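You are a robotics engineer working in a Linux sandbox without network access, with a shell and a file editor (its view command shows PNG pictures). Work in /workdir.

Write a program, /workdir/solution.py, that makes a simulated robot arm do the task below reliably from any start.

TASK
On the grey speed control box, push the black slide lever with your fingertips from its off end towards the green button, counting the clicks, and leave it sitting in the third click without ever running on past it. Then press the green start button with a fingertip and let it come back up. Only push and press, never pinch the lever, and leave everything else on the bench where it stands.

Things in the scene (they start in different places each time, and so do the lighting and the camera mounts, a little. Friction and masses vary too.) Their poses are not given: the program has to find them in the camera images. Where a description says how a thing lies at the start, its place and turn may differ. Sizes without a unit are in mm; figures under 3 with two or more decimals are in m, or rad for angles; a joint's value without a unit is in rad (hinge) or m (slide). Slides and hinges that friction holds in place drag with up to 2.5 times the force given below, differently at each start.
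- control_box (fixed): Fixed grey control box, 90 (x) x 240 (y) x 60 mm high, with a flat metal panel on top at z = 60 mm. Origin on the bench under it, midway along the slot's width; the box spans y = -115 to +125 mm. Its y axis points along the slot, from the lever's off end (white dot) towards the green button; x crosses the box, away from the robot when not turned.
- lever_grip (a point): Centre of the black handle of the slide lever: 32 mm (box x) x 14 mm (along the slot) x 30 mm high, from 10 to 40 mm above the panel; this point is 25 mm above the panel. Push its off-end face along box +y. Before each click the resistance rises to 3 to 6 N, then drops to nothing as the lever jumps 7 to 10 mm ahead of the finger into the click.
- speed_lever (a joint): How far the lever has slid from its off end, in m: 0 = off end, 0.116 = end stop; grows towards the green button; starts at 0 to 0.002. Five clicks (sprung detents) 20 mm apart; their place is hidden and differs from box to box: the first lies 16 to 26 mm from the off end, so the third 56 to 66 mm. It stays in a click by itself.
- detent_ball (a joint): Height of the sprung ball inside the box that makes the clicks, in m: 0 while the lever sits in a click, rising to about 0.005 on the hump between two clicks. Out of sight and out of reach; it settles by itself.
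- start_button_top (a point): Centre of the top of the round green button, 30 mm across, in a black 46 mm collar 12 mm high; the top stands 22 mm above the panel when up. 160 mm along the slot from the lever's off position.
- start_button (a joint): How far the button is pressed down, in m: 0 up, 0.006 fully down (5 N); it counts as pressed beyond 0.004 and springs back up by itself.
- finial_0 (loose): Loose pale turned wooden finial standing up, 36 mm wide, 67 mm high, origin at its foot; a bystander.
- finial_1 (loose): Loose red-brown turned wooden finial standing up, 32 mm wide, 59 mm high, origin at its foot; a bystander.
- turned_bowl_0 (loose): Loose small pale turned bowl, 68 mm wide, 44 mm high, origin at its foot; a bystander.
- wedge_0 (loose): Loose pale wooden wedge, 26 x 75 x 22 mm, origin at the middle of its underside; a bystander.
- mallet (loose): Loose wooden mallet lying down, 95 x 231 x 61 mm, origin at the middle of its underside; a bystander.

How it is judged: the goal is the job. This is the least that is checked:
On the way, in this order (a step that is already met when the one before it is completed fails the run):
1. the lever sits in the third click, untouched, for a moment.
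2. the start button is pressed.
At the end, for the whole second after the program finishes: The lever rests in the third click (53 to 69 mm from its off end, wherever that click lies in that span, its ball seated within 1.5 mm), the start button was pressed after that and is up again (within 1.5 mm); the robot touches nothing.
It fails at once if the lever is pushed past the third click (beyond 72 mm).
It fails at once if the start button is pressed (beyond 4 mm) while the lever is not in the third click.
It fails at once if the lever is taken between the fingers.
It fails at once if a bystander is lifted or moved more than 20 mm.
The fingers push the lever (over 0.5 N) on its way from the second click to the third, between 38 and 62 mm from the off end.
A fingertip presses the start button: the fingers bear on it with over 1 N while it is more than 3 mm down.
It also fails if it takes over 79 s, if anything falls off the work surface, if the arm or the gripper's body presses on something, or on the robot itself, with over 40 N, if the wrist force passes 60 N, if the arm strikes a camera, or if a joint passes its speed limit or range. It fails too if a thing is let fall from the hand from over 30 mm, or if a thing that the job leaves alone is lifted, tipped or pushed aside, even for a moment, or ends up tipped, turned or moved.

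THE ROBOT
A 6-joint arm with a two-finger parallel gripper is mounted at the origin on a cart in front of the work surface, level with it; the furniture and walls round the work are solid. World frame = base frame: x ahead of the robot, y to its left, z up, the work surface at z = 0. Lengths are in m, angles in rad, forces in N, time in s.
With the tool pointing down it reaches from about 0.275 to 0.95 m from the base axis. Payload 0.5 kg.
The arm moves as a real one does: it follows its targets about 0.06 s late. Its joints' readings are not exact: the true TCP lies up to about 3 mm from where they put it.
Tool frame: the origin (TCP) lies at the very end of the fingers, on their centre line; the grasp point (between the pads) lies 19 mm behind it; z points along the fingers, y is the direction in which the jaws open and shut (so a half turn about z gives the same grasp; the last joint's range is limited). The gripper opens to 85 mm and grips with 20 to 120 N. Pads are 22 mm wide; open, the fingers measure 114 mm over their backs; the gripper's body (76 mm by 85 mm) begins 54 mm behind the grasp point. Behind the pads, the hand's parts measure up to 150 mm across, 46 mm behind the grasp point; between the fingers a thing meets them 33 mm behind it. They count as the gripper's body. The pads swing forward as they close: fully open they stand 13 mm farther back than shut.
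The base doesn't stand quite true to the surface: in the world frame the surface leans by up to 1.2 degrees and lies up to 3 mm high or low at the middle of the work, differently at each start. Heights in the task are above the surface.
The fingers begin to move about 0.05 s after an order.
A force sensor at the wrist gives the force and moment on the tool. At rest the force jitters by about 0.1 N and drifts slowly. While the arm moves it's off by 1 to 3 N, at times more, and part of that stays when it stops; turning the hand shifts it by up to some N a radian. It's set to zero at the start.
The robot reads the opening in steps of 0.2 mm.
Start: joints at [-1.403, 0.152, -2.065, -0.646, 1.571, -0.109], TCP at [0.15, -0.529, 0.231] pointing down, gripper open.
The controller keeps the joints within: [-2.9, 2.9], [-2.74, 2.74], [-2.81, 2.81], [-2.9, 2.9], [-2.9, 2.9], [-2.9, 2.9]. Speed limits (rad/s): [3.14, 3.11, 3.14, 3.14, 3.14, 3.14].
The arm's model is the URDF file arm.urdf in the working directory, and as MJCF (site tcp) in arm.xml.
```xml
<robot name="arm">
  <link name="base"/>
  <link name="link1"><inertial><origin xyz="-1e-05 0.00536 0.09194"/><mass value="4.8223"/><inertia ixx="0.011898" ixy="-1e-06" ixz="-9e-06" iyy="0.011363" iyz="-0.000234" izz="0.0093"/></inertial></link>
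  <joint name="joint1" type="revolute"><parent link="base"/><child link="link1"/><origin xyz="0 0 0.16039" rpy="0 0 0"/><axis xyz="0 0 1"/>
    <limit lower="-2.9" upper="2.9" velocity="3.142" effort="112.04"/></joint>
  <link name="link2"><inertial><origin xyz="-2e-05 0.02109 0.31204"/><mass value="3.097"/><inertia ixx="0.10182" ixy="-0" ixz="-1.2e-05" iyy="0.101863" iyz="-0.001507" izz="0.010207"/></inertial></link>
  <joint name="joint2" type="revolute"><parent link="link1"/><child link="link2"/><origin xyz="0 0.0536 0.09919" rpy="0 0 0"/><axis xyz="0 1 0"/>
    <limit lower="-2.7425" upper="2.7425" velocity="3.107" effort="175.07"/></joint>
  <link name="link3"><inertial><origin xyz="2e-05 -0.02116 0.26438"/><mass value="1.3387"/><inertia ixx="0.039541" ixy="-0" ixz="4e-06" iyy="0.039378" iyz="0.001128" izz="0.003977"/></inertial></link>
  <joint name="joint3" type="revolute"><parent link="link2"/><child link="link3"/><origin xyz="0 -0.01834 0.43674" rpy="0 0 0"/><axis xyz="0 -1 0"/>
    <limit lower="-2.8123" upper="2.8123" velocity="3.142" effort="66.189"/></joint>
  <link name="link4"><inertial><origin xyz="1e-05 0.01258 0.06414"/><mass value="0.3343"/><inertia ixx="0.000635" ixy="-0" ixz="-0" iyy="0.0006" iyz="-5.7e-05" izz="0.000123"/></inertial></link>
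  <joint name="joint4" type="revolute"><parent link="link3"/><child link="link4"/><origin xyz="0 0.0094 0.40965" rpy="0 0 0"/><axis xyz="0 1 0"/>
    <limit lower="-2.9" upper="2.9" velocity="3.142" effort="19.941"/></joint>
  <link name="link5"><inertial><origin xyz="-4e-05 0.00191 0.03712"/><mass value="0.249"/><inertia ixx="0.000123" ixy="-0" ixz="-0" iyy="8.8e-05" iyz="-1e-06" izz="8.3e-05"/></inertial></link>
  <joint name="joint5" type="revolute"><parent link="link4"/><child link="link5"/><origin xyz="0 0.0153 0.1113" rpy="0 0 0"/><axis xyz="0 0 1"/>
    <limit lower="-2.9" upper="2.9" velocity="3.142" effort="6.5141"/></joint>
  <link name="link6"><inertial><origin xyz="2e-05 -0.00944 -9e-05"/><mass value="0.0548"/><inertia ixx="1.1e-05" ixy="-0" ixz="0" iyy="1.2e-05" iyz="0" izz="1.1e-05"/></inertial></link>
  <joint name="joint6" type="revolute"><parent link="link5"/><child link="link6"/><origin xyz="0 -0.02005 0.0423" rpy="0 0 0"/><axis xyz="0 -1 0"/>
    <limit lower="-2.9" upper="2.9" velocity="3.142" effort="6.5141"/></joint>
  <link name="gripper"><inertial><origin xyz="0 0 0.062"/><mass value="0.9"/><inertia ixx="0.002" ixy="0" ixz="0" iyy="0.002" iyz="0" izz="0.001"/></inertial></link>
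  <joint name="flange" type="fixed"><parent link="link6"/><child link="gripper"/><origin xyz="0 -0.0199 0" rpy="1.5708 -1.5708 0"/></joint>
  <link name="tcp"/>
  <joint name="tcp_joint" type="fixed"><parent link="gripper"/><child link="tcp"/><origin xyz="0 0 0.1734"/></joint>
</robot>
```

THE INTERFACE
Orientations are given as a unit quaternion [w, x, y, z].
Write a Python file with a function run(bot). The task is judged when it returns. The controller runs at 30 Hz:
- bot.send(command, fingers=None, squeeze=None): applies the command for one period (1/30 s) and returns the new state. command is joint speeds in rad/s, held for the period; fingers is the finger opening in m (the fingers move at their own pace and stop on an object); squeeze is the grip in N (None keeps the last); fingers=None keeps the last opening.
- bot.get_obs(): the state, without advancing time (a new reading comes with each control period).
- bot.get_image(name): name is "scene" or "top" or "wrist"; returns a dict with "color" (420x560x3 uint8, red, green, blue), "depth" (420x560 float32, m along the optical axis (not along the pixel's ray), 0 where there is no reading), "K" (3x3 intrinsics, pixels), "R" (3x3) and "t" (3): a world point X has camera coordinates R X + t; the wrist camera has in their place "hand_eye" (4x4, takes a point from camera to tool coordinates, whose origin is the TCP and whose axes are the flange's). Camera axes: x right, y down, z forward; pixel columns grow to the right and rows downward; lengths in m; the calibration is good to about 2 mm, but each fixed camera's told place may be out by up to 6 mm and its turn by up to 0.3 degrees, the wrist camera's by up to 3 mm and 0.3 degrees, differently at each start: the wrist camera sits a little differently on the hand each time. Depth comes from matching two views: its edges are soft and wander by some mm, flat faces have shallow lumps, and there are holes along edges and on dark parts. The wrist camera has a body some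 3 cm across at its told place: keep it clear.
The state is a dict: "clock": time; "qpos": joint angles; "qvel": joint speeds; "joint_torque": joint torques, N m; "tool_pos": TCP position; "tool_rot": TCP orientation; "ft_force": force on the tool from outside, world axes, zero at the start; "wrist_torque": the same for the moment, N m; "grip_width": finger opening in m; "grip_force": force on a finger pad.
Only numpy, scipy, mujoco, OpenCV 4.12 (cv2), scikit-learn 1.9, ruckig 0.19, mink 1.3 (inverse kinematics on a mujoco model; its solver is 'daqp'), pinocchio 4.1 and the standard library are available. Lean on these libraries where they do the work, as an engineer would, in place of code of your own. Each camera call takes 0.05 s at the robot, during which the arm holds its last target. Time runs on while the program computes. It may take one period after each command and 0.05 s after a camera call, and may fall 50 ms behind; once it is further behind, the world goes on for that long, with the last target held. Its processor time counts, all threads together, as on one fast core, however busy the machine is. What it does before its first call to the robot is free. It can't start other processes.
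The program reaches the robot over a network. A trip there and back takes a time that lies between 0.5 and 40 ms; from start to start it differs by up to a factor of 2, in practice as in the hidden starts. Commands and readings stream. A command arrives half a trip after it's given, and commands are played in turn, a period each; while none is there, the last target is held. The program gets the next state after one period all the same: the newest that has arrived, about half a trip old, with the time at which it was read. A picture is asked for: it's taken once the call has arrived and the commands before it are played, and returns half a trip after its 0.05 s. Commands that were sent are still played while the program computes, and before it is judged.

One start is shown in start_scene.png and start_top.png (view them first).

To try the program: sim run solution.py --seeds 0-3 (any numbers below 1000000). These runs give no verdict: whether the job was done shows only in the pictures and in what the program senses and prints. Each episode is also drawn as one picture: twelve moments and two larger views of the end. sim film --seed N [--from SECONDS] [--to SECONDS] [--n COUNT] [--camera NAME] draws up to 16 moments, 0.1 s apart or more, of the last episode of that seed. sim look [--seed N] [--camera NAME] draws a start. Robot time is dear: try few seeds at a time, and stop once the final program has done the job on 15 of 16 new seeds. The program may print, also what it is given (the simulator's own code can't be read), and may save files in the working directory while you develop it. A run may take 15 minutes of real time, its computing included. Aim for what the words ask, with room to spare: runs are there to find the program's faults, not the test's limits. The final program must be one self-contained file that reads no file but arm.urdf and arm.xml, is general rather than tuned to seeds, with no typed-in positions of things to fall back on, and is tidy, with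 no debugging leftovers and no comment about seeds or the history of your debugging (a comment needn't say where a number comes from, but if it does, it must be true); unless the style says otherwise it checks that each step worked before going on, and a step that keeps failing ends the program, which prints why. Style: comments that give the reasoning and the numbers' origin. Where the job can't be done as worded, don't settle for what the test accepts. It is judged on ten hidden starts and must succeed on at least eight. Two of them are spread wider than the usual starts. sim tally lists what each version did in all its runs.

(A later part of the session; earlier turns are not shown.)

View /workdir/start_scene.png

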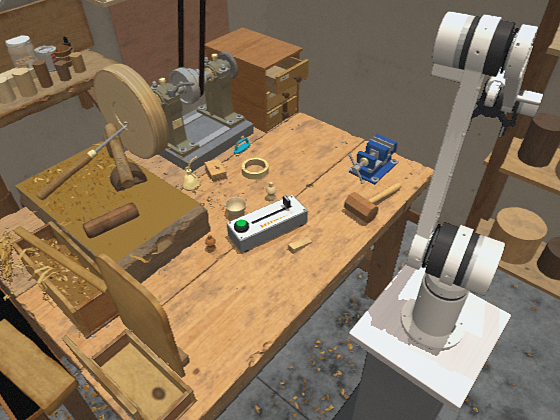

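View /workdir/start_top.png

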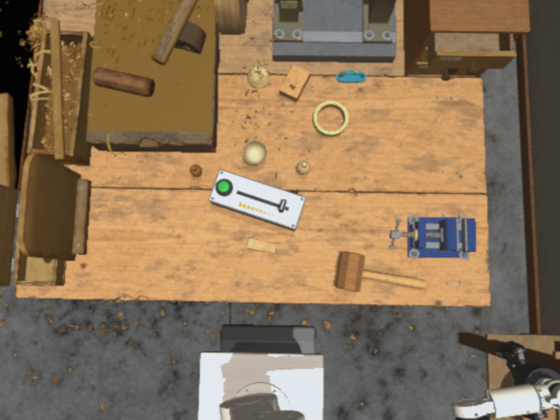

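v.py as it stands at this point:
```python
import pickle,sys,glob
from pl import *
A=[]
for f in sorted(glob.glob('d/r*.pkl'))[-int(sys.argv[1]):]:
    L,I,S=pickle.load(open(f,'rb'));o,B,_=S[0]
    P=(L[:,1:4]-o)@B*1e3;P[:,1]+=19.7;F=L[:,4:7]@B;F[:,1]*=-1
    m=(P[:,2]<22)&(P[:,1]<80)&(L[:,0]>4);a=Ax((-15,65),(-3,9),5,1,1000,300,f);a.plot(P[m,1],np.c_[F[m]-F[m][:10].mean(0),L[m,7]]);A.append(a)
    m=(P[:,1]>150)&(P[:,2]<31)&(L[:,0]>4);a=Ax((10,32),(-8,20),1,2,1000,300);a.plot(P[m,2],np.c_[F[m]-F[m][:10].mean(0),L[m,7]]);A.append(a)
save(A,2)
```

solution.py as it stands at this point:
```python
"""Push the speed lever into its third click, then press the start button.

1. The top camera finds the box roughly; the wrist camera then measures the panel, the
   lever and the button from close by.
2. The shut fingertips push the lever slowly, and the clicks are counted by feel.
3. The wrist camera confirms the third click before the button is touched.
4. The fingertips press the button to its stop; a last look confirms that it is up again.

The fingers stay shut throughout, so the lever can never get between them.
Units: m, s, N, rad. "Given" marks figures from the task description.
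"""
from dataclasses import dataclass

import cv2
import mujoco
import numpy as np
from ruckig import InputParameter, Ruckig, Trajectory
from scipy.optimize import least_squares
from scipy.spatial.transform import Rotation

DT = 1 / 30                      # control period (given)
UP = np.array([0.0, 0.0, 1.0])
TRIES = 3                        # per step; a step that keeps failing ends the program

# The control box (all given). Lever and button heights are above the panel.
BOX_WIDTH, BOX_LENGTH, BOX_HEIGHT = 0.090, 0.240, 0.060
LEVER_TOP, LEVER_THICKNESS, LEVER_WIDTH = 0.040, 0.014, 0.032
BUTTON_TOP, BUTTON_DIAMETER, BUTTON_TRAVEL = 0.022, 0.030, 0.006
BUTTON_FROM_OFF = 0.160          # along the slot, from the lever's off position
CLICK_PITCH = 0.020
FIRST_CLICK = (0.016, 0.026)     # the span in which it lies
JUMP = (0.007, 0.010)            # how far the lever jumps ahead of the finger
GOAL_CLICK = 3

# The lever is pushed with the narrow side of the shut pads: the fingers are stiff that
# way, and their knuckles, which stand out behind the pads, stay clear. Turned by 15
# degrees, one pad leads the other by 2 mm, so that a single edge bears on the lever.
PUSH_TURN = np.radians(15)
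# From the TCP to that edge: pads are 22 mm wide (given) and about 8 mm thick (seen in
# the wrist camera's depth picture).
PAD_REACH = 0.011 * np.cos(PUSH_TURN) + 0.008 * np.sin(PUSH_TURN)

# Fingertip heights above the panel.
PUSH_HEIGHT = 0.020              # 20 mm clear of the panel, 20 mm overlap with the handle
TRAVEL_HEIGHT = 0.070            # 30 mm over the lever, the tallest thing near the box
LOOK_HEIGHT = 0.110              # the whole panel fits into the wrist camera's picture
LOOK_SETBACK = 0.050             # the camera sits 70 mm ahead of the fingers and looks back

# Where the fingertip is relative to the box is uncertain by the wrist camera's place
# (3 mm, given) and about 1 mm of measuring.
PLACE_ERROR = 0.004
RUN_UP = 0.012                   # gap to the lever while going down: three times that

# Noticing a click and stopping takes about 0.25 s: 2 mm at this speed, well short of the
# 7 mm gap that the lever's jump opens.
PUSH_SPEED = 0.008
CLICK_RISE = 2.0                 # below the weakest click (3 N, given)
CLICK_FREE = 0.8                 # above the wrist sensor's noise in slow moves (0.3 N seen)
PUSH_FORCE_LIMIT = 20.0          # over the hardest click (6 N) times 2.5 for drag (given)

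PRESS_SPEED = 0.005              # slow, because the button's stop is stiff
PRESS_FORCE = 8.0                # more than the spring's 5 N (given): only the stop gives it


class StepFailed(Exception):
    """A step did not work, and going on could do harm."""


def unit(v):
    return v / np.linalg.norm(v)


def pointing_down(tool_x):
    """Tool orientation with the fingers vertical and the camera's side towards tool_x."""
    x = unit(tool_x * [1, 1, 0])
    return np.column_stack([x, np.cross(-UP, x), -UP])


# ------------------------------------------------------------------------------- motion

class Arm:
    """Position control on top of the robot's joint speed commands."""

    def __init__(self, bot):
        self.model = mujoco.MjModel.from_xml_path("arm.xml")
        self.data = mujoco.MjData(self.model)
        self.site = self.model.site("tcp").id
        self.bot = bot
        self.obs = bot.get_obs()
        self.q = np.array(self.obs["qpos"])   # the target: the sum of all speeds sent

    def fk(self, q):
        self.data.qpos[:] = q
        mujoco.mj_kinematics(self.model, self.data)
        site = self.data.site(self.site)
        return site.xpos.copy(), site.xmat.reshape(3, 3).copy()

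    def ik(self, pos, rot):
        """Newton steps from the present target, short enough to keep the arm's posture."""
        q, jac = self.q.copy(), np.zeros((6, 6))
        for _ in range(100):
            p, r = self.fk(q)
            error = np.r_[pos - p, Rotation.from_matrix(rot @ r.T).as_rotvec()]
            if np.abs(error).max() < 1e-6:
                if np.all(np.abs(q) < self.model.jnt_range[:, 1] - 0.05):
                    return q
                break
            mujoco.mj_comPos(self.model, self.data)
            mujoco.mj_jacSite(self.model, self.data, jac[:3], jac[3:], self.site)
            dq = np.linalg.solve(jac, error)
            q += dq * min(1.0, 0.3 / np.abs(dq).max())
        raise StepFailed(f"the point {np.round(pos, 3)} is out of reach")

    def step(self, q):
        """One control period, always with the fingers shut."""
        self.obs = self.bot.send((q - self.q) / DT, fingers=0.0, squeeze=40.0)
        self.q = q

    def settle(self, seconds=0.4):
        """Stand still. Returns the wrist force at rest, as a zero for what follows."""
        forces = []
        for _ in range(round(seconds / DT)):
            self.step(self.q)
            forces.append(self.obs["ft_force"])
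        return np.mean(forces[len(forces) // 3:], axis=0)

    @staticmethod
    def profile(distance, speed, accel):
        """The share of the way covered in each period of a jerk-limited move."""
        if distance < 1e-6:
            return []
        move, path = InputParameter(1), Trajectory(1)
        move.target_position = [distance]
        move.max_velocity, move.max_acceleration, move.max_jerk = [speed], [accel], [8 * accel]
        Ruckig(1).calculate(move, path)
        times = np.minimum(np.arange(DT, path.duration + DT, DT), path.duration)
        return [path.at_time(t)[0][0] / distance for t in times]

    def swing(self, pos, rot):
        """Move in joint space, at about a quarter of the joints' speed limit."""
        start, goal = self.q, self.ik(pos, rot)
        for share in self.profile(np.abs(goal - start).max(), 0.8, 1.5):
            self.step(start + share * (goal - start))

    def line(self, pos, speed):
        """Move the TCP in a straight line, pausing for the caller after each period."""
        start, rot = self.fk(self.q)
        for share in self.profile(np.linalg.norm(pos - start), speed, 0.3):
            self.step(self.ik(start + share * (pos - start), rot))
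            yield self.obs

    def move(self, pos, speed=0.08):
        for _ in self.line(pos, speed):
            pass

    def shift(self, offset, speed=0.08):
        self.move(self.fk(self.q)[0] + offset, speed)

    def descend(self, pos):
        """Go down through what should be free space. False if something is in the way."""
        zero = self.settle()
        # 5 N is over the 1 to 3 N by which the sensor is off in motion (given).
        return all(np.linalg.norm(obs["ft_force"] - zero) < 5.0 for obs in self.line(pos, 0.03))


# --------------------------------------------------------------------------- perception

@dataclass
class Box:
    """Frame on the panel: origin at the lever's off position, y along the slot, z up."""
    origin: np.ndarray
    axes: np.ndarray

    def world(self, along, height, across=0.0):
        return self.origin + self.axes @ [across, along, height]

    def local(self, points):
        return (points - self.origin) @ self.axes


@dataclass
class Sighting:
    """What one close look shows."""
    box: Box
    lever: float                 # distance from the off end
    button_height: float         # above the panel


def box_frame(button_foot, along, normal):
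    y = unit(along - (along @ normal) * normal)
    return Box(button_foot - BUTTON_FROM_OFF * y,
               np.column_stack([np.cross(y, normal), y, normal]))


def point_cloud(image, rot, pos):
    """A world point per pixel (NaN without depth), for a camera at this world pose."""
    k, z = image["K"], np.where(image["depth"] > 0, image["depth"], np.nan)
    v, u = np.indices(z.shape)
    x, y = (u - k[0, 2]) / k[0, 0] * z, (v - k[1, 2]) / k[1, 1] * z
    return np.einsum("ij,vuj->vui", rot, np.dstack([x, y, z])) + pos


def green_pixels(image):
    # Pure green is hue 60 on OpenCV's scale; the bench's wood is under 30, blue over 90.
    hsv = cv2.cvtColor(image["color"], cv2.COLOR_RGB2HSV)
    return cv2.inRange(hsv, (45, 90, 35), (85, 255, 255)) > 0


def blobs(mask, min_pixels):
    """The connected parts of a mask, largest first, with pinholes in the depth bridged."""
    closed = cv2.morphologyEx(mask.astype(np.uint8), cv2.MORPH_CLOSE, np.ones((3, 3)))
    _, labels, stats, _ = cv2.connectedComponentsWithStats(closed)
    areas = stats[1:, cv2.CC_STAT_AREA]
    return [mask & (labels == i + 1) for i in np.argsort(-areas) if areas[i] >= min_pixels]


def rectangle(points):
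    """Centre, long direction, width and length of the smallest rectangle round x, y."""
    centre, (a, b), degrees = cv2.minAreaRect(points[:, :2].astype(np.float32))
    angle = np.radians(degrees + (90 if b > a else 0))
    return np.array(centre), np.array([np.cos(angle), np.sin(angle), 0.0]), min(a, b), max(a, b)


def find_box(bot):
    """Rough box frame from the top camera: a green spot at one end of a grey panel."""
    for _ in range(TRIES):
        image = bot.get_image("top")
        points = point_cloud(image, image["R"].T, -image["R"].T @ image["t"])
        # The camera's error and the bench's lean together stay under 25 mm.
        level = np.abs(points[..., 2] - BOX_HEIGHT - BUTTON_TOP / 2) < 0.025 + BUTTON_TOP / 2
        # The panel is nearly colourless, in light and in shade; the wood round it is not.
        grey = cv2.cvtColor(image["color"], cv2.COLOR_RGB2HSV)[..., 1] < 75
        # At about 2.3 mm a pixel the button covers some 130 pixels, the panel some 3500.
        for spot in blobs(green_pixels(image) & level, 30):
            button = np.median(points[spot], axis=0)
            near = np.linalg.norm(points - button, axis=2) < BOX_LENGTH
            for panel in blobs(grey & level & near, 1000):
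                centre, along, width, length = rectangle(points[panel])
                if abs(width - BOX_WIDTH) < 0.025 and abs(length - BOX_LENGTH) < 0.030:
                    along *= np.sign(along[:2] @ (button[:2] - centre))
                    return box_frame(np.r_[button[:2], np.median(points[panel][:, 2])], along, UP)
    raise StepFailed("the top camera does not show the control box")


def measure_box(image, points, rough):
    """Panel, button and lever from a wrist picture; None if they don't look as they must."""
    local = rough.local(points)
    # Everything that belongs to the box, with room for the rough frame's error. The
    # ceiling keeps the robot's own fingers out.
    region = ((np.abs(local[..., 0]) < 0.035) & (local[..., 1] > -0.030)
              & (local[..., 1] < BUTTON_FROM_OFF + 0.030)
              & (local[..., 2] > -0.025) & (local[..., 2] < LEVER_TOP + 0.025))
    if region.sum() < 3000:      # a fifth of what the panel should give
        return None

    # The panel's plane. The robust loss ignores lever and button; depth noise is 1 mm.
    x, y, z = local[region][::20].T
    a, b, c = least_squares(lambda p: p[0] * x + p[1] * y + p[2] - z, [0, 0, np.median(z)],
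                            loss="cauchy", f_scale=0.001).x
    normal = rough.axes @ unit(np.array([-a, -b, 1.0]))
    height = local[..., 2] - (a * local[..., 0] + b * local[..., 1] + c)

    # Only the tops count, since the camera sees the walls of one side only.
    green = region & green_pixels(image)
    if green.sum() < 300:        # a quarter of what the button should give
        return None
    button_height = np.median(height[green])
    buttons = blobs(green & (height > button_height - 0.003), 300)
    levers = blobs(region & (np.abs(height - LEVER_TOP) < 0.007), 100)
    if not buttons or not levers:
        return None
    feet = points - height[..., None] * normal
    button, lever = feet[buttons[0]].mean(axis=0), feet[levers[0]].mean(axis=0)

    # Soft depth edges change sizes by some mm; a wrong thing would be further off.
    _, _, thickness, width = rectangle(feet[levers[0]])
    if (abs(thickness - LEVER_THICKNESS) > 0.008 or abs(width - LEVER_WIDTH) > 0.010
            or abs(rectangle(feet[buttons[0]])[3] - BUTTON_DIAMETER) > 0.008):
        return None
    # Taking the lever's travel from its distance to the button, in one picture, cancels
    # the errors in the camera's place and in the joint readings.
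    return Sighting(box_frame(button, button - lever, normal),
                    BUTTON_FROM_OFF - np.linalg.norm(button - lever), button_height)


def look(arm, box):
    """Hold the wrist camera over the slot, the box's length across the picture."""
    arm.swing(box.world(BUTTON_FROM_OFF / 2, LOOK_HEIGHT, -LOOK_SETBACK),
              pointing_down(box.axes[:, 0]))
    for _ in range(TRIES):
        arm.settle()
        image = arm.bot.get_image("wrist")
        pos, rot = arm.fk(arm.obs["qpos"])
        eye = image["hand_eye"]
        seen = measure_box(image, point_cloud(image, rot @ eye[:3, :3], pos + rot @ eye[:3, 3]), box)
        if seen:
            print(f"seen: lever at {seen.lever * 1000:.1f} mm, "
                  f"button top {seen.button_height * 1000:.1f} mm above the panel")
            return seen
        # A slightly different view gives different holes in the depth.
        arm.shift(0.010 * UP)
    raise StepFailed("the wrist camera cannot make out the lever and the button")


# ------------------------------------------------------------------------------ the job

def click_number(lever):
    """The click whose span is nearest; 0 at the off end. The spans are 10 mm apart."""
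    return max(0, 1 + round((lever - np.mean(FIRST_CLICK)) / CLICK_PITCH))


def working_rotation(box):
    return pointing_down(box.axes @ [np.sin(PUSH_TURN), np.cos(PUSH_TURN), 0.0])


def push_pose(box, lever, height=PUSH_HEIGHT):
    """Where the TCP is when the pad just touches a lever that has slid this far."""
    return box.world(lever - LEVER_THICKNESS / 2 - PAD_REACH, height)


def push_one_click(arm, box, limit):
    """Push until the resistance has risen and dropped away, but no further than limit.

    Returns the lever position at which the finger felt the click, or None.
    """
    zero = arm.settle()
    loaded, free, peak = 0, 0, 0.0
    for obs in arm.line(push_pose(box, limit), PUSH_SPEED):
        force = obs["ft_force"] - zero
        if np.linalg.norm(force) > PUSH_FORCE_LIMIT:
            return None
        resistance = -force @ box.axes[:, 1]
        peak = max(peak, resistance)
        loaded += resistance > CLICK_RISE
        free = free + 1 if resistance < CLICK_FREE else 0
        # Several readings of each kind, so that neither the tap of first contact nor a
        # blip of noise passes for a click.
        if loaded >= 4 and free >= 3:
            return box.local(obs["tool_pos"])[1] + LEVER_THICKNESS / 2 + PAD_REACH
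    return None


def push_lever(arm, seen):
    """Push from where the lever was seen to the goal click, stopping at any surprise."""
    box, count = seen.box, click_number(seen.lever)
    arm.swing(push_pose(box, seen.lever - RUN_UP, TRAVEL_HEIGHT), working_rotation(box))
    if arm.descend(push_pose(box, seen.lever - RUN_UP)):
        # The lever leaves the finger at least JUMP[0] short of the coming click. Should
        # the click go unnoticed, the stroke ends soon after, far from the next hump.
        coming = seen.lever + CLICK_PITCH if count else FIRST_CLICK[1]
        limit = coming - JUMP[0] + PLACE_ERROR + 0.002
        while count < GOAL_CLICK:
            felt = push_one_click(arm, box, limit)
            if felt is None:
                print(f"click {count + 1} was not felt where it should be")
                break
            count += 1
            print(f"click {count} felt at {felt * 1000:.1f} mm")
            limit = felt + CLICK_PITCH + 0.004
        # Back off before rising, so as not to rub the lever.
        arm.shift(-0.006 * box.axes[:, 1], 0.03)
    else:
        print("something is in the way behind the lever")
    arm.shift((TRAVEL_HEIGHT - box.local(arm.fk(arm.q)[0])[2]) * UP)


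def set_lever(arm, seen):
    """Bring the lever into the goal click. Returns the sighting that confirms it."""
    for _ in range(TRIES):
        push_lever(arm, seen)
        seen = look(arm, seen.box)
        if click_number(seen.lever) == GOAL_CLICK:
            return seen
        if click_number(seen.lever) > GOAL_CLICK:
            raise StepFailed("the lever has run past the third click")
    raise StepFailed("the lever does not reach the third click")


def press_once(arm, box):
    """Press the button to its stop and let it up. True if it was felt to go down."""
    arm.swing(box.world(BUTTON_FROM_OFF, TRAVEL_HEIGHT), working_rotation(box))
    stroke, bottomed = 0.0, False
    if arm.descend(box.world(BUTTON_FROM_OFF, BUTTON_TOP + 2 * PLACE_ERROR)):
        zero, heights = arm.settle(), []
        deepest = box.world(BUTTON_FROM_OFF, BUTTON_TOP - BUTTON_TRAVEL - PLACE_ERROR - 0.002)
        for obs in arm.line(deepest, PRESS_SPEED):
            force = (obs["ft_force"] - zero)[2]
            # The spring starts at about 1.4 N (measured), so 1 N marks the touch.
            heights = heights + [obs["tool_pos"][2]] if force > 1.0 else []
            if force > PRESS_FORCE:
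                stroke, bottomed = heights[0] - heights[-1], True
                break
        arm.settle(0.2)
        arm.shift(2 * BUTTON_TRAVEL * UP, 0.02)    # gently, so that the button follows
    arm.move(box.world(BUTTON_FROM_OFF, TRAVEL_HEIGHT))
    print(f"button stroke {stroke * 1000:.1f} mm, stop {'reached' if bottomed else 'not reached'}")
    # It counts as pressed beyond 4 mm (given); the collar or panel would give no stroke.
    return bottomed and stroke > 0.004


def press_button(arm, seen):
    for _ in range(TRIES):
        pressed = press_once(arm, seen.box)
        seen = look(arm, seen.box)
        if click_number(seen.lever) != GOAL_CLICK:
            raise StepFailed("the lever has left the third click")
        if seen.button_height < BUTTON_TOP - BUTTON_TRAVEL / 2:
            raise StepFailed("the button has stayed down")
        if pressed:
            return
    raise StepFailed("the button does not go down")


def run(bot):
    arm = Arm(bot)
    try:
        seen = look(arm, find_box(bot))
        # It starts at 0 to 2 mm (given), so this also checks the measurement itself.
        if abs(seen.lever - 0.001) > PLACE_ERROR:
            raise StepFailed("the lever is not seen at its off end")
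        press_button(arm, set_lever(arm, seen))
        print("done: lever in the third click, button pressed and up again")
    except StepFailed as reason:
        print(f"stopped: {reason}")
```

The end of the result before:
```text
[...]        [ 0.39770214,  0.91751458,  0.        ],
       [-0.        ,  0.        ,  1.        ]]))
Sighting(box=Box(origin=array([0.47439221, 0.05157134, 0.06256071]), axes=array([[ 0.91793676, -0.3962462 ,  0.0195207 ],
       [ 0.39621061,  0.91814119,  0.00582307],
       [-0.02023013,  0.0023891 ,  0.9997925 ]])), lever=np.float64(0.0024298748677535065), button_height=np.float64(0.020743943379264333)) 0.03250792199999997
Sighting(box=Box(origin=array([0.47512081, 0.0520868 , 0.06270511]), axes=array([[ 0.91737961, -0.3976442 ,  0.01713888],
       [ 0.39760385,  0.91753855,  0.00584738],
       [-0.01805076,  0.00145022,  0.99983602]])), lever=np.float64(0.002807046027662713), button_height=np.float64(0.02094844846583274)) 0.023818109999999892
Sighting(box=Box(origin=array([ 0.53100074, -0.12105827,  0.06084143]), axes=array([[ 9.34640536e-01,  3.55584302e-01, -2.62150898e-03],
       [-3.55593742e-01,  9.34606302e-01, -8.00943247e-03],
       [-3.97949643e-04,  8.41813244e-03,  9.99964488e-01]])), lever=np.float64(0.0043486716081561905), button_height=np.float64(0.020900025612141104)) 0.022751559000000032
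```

```bash
cd /workdir; cat > t.py <<'E'
import pickle,numpy as np,time
from solution import *
class B:
    def get_image(s,n): return pickle.load(open('d/cap.pkl','rb'))[n]
r=find_box(B());out=[]
for f,ks,rough in(('d/cap2.pkl',(0,1),r),('d/cap3.pkl',(0,),box_frame(np.array([.595,.0295,.055]),np.array([.363,.932,0]),UP))):
  D=pickle.load(open(f,'rb'))[0]
  for k in ks:
    im=D[k];o=im['obs'];R=Rotation.from_quat(o['tool_rot'],scalar_first=True).as_matrix();H=im['hand_eye']
    Rc,pc=R@H[:3,:3],R@H[:3,3]+o['tool_pos'];P=point_cloud(im,Rc,pc)
    b=measure_box(im,P,rough).box;Q=b.local(P)*1e3
    # orthophotos on the planes of lever top and button top
    row=[]
    for y0,h in((0,.04),(.16,.022),(.16,.012)):
        v,u=np.mgrid[:400,:400];X=b.origin+np.dstack([(200-v)*1.5e-4,y0+(200-u)*1.5e-4,h+0*u])@b.axes.T
        C=(X-pc)@Rc@im['K'].T;w=cv2.remap(im['color'][...,::-1].copy(),(C[...,0]/C[...,2]).astype('f4'),(C[...,1]/C[...,2]).astype('f4'),1)
        cv2.line(w,(200,0),(200,400),(0,0,255));cv2.line(w,(0,200),(400,200),(0,0,255));cv2.circle(w,(200,200),100,(255,0,0));cv2.circle(w,(200,200),153,(255,0,0));row.append(w)
    out.append(np.hstack(row))
    reg=(abs(Q[...,0])<20)&(abs(Q[...,1])<25)
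    print([ (t,round(Q[reg&(Q[...,2]>t)&(Q[...,2]<47)][:,1].mean(),1)) for t in(30,33,36,37,38,39)], np.median(Q[reg&(Q[...,2]>15)&(Q[...,2]<33)&(Q[...,1]>4)&(abs(Q[...,0])<12)][:,1])-7)
cv2.imwrite('m.png',np.vstack(out))
E
python t.py
```

View /workdir/m.png

```text
[(30, np.float64(2.6)), (33, np.float64(2.4)), (36, np.float64(2.2)), (37, np.float64(2.1)), (38, np.float64(1.8)), (39, np.float64(1.7))] 0.7924955433420484
[(30, np.float64(3.0)), (33, np.float64(2.8)), (36, np.float64(2.4)), (37, np.float64(2.2)), (38, np.float64(1.9)), (39, np.float64(1.6))] 0.8503579353815471
[(30, np.float64(4.6)), (33, np.float64(4.3)), (36, np.float64(4.0)), (37, np.float64(3.8)), (38, np.float64(3.5)), (39, np.float64(3.0))] 2.6189549224000253
```

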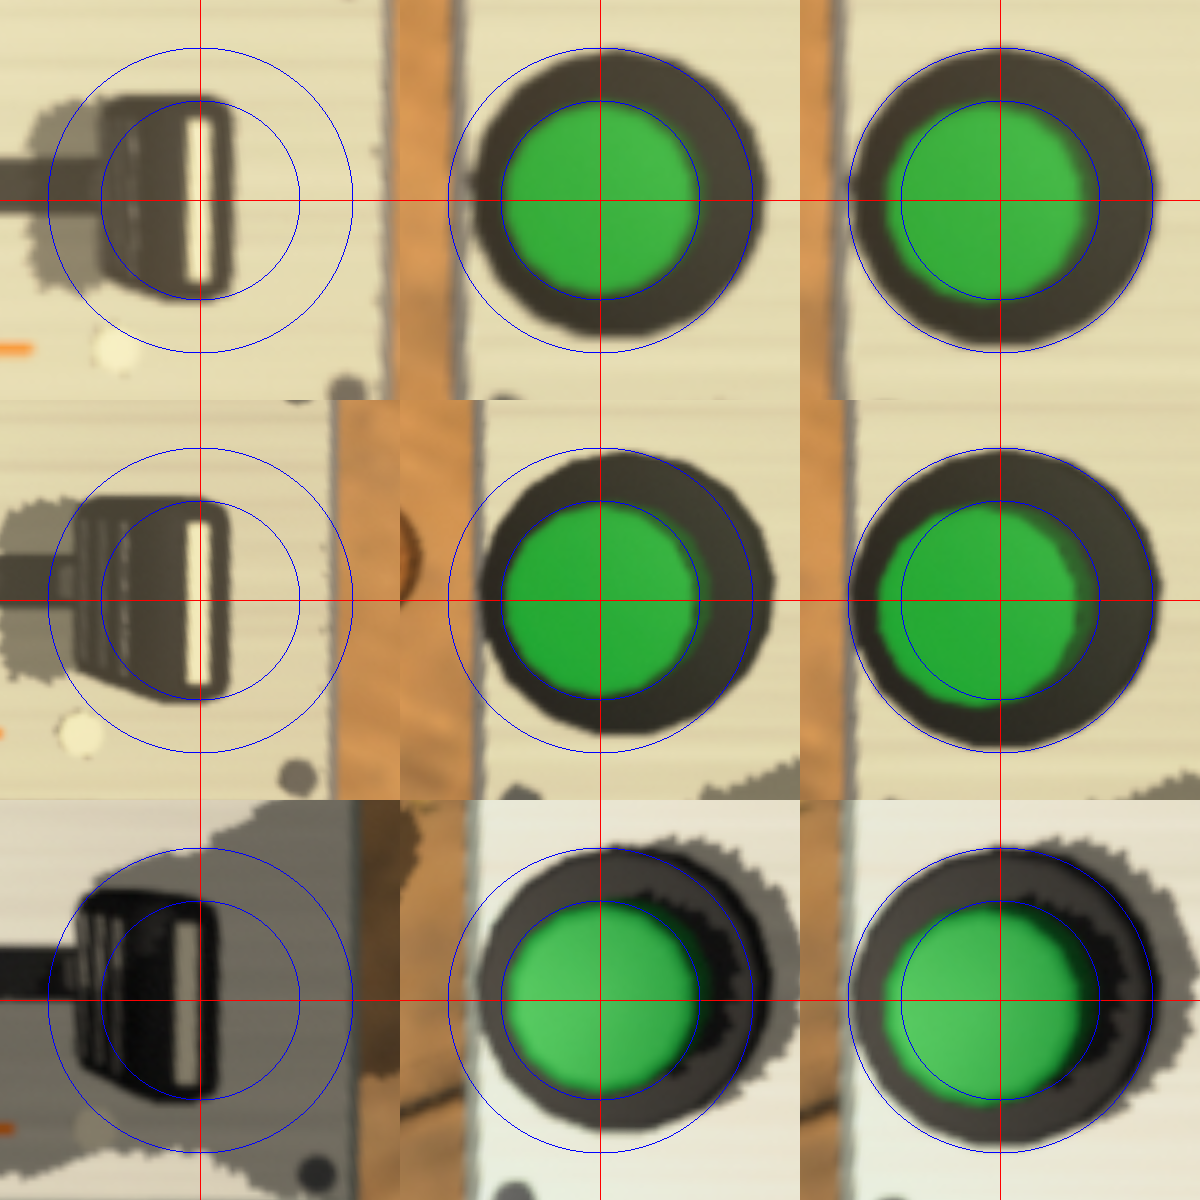

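```bash
cd /workdir; python - <<'E'
s=open('solution.py').read()
s=s.replace('''LOOK_SETBACK = 0.050             # the camera sits 70 mm ahead of the fingers and looks back
''','''
# The wrist camera sits about 70 mm ahead of the fingers and 20 mm to one side (hand_eye).
# This TCP place puts it nearly over the slot, midway between the off end and the third
# click: seen at a slant, the lever's wall would pull its measured place by some 2 mm.
LOOK_ALONG, LOOK_ACROSS = 0.012, -0.050
''').replace("box.world(BUTTON_FROM_OFF / 2, LOOK_HEIGHT, -LOOK_SETBACK),\n              pointing","box.world(LOOK_ALONG, LOOK_HEIGHT, LOOK_ACROSS), pointing")
open('solution.py','w').write(s)
E
cat solution.py wrap.txt > dev.py; sim run dev.py --seeds 2-3; python v.py 2
```

View /workdir/m.png

```text
seed 2: ran (34.21 s)
  peaks (forces smoothed over 0.04 s; joint_speed as a share of its limit): {'wrist_N': 13.51, 'joint_speed': 0.26}
  printed:
    seen: lever at 4.4 mm, button top 20.6 mm above the panel
    click 1 felt at 19.1 mm
    click 2 felt at 38.4 mm
    click 3 felt at 58.7 mm
    seen: lever at 57.1 mm, button top 20.7 mm above the panel
    button stroke 6.1 mm, stop reached
    seen: lever at 56.8 mm, button top 20.9 mm above the panel
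    done: lever in the third click, button pressed and up again
    d/r1799214362556.pkl
seed 3: ran (33.99 s)
  peaks (forces smoothed over 0.04 s; joint_speed as a share of its limit): {'wrist_N': 14.66, 'joint_speed': 0.26}
  printed:
    seen: lever at 1.9 mm, button top 20.7 mm above the panel
    click 1 felt at 15.0 mm
    click 2 felt at 34.9 mm
    click 3 felt at 55.3 mm
    seen: lever at 54.7 mm, button top 20.7 mm above the panel
    button stroke 6.1 mm, stop reached
    seen: lever at 54.9 mm, button top 20.6 mm above the panel
    done: lever in the third click, button pressed and up again
    d/r1799214363018.pkl
seed 2 drawn, picture: /workdir/pics/film_5_2.png
seed 3 drawn, picture: /workdir/pics/film_5_3.png
2 run
```

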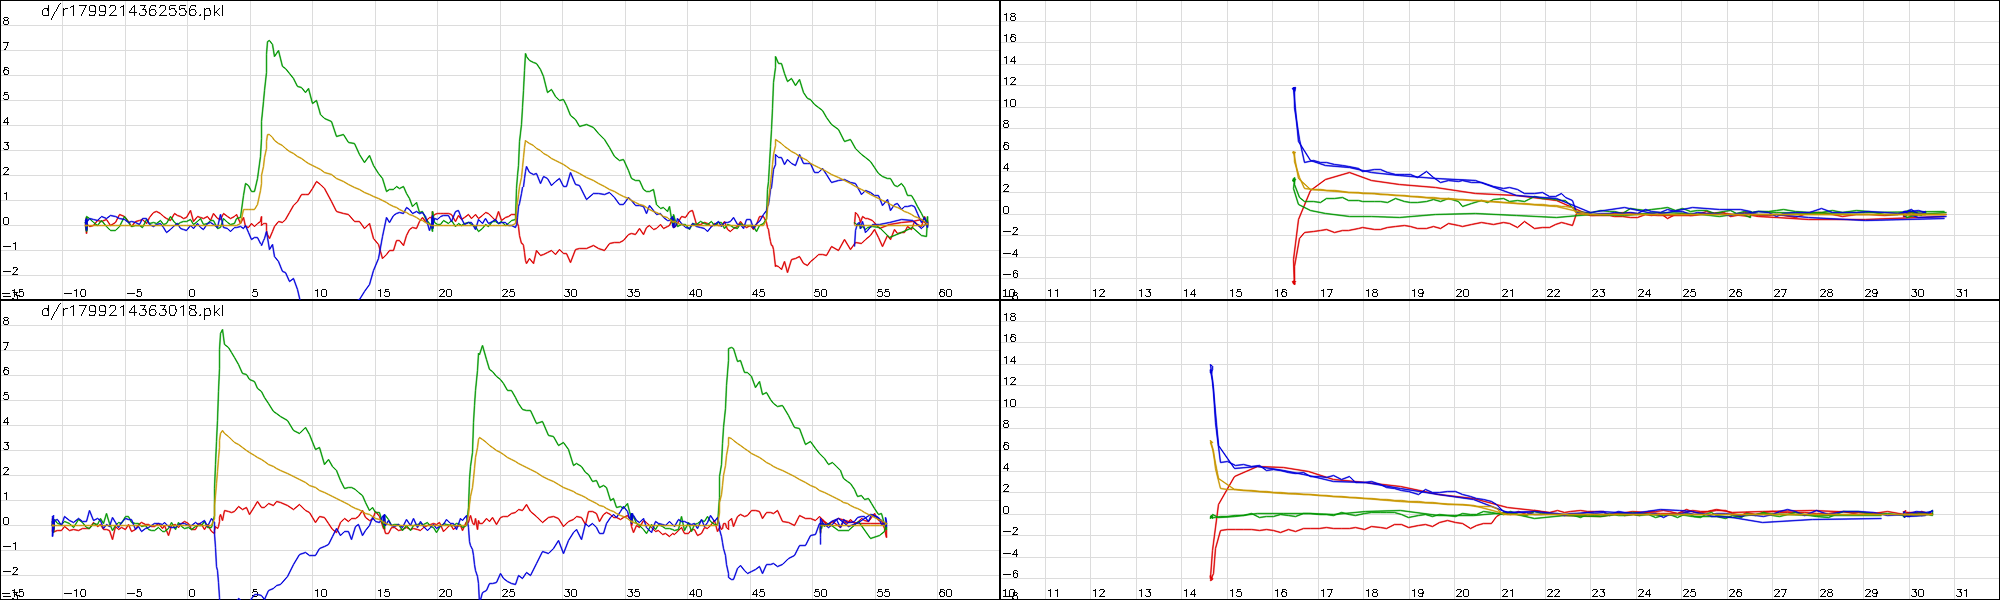

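```bash
cd /workdir; cat > t.py <<'E'
import pickle,numpy as np,glob,sys
from solution import *
out=[]
for f in sorted(glob.glob('d/r*.pkl'))[-2:]:
  L,I,S=pickle.load(open(f,'rb'))
  for im,s in list(zip(I[1:],S))[:2]:
    o=im['obs'];R=Rotation.from_quat(o['tool_rot'],scalar_first=True).as_matrix();H=im['hand_eye']
    Rc,pc=R@H[:3,:3],R@H[:3,3]+o['tool_pos'];P=point_cloud(im,Rc,pc)
    b=Box(s[0],s[1]);Q=b.local(P)*1e3
    row=[cv2.resize(im['color'][...,::-1],(533,400))]
    for y0,h in((s[2],.04),(.16,.022),(-.035,0),(.18,0)):
        v,u=np.mgrid[:400,:400];X=b.origin+np.dstack([(200-v)*1e-4,y0+(200-u)*1e-4,h+0*u])@b.axes.T
        C=(X-pc)@Rc@im['K'].T;w=cv2.remap(im['color'][...,::-1].copy(),(C[...,0]/C[...,2]).astype('f4'),(C[...,1]/C[...,2]).astype('f4'),1)
        cv2.line(w,(200,0),(200,400),(0,0,255));cv2.line(w,(0,200),(400,200),(0,0,255));cv2.circle(w,(200,200),150,(255,0,0));row.append(w)
    out.append(np.hstack(row));print(b.local(pc),s[2])
cv2.imwrite('m.png',np.vstack(out))
E
python t.py
```

View /workdir/m.png

```text
[0.0261252  0.03822727 0.24757674] 0.004359587990580255
[0.02194643 0.03113398 0.25286304] 0.057103819167911074
[0.02334542 0.02831188 0.25542095] 0.0018722590608765688
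[0.02334919 0.03027533 0.25132967] 0.054659830572414
```

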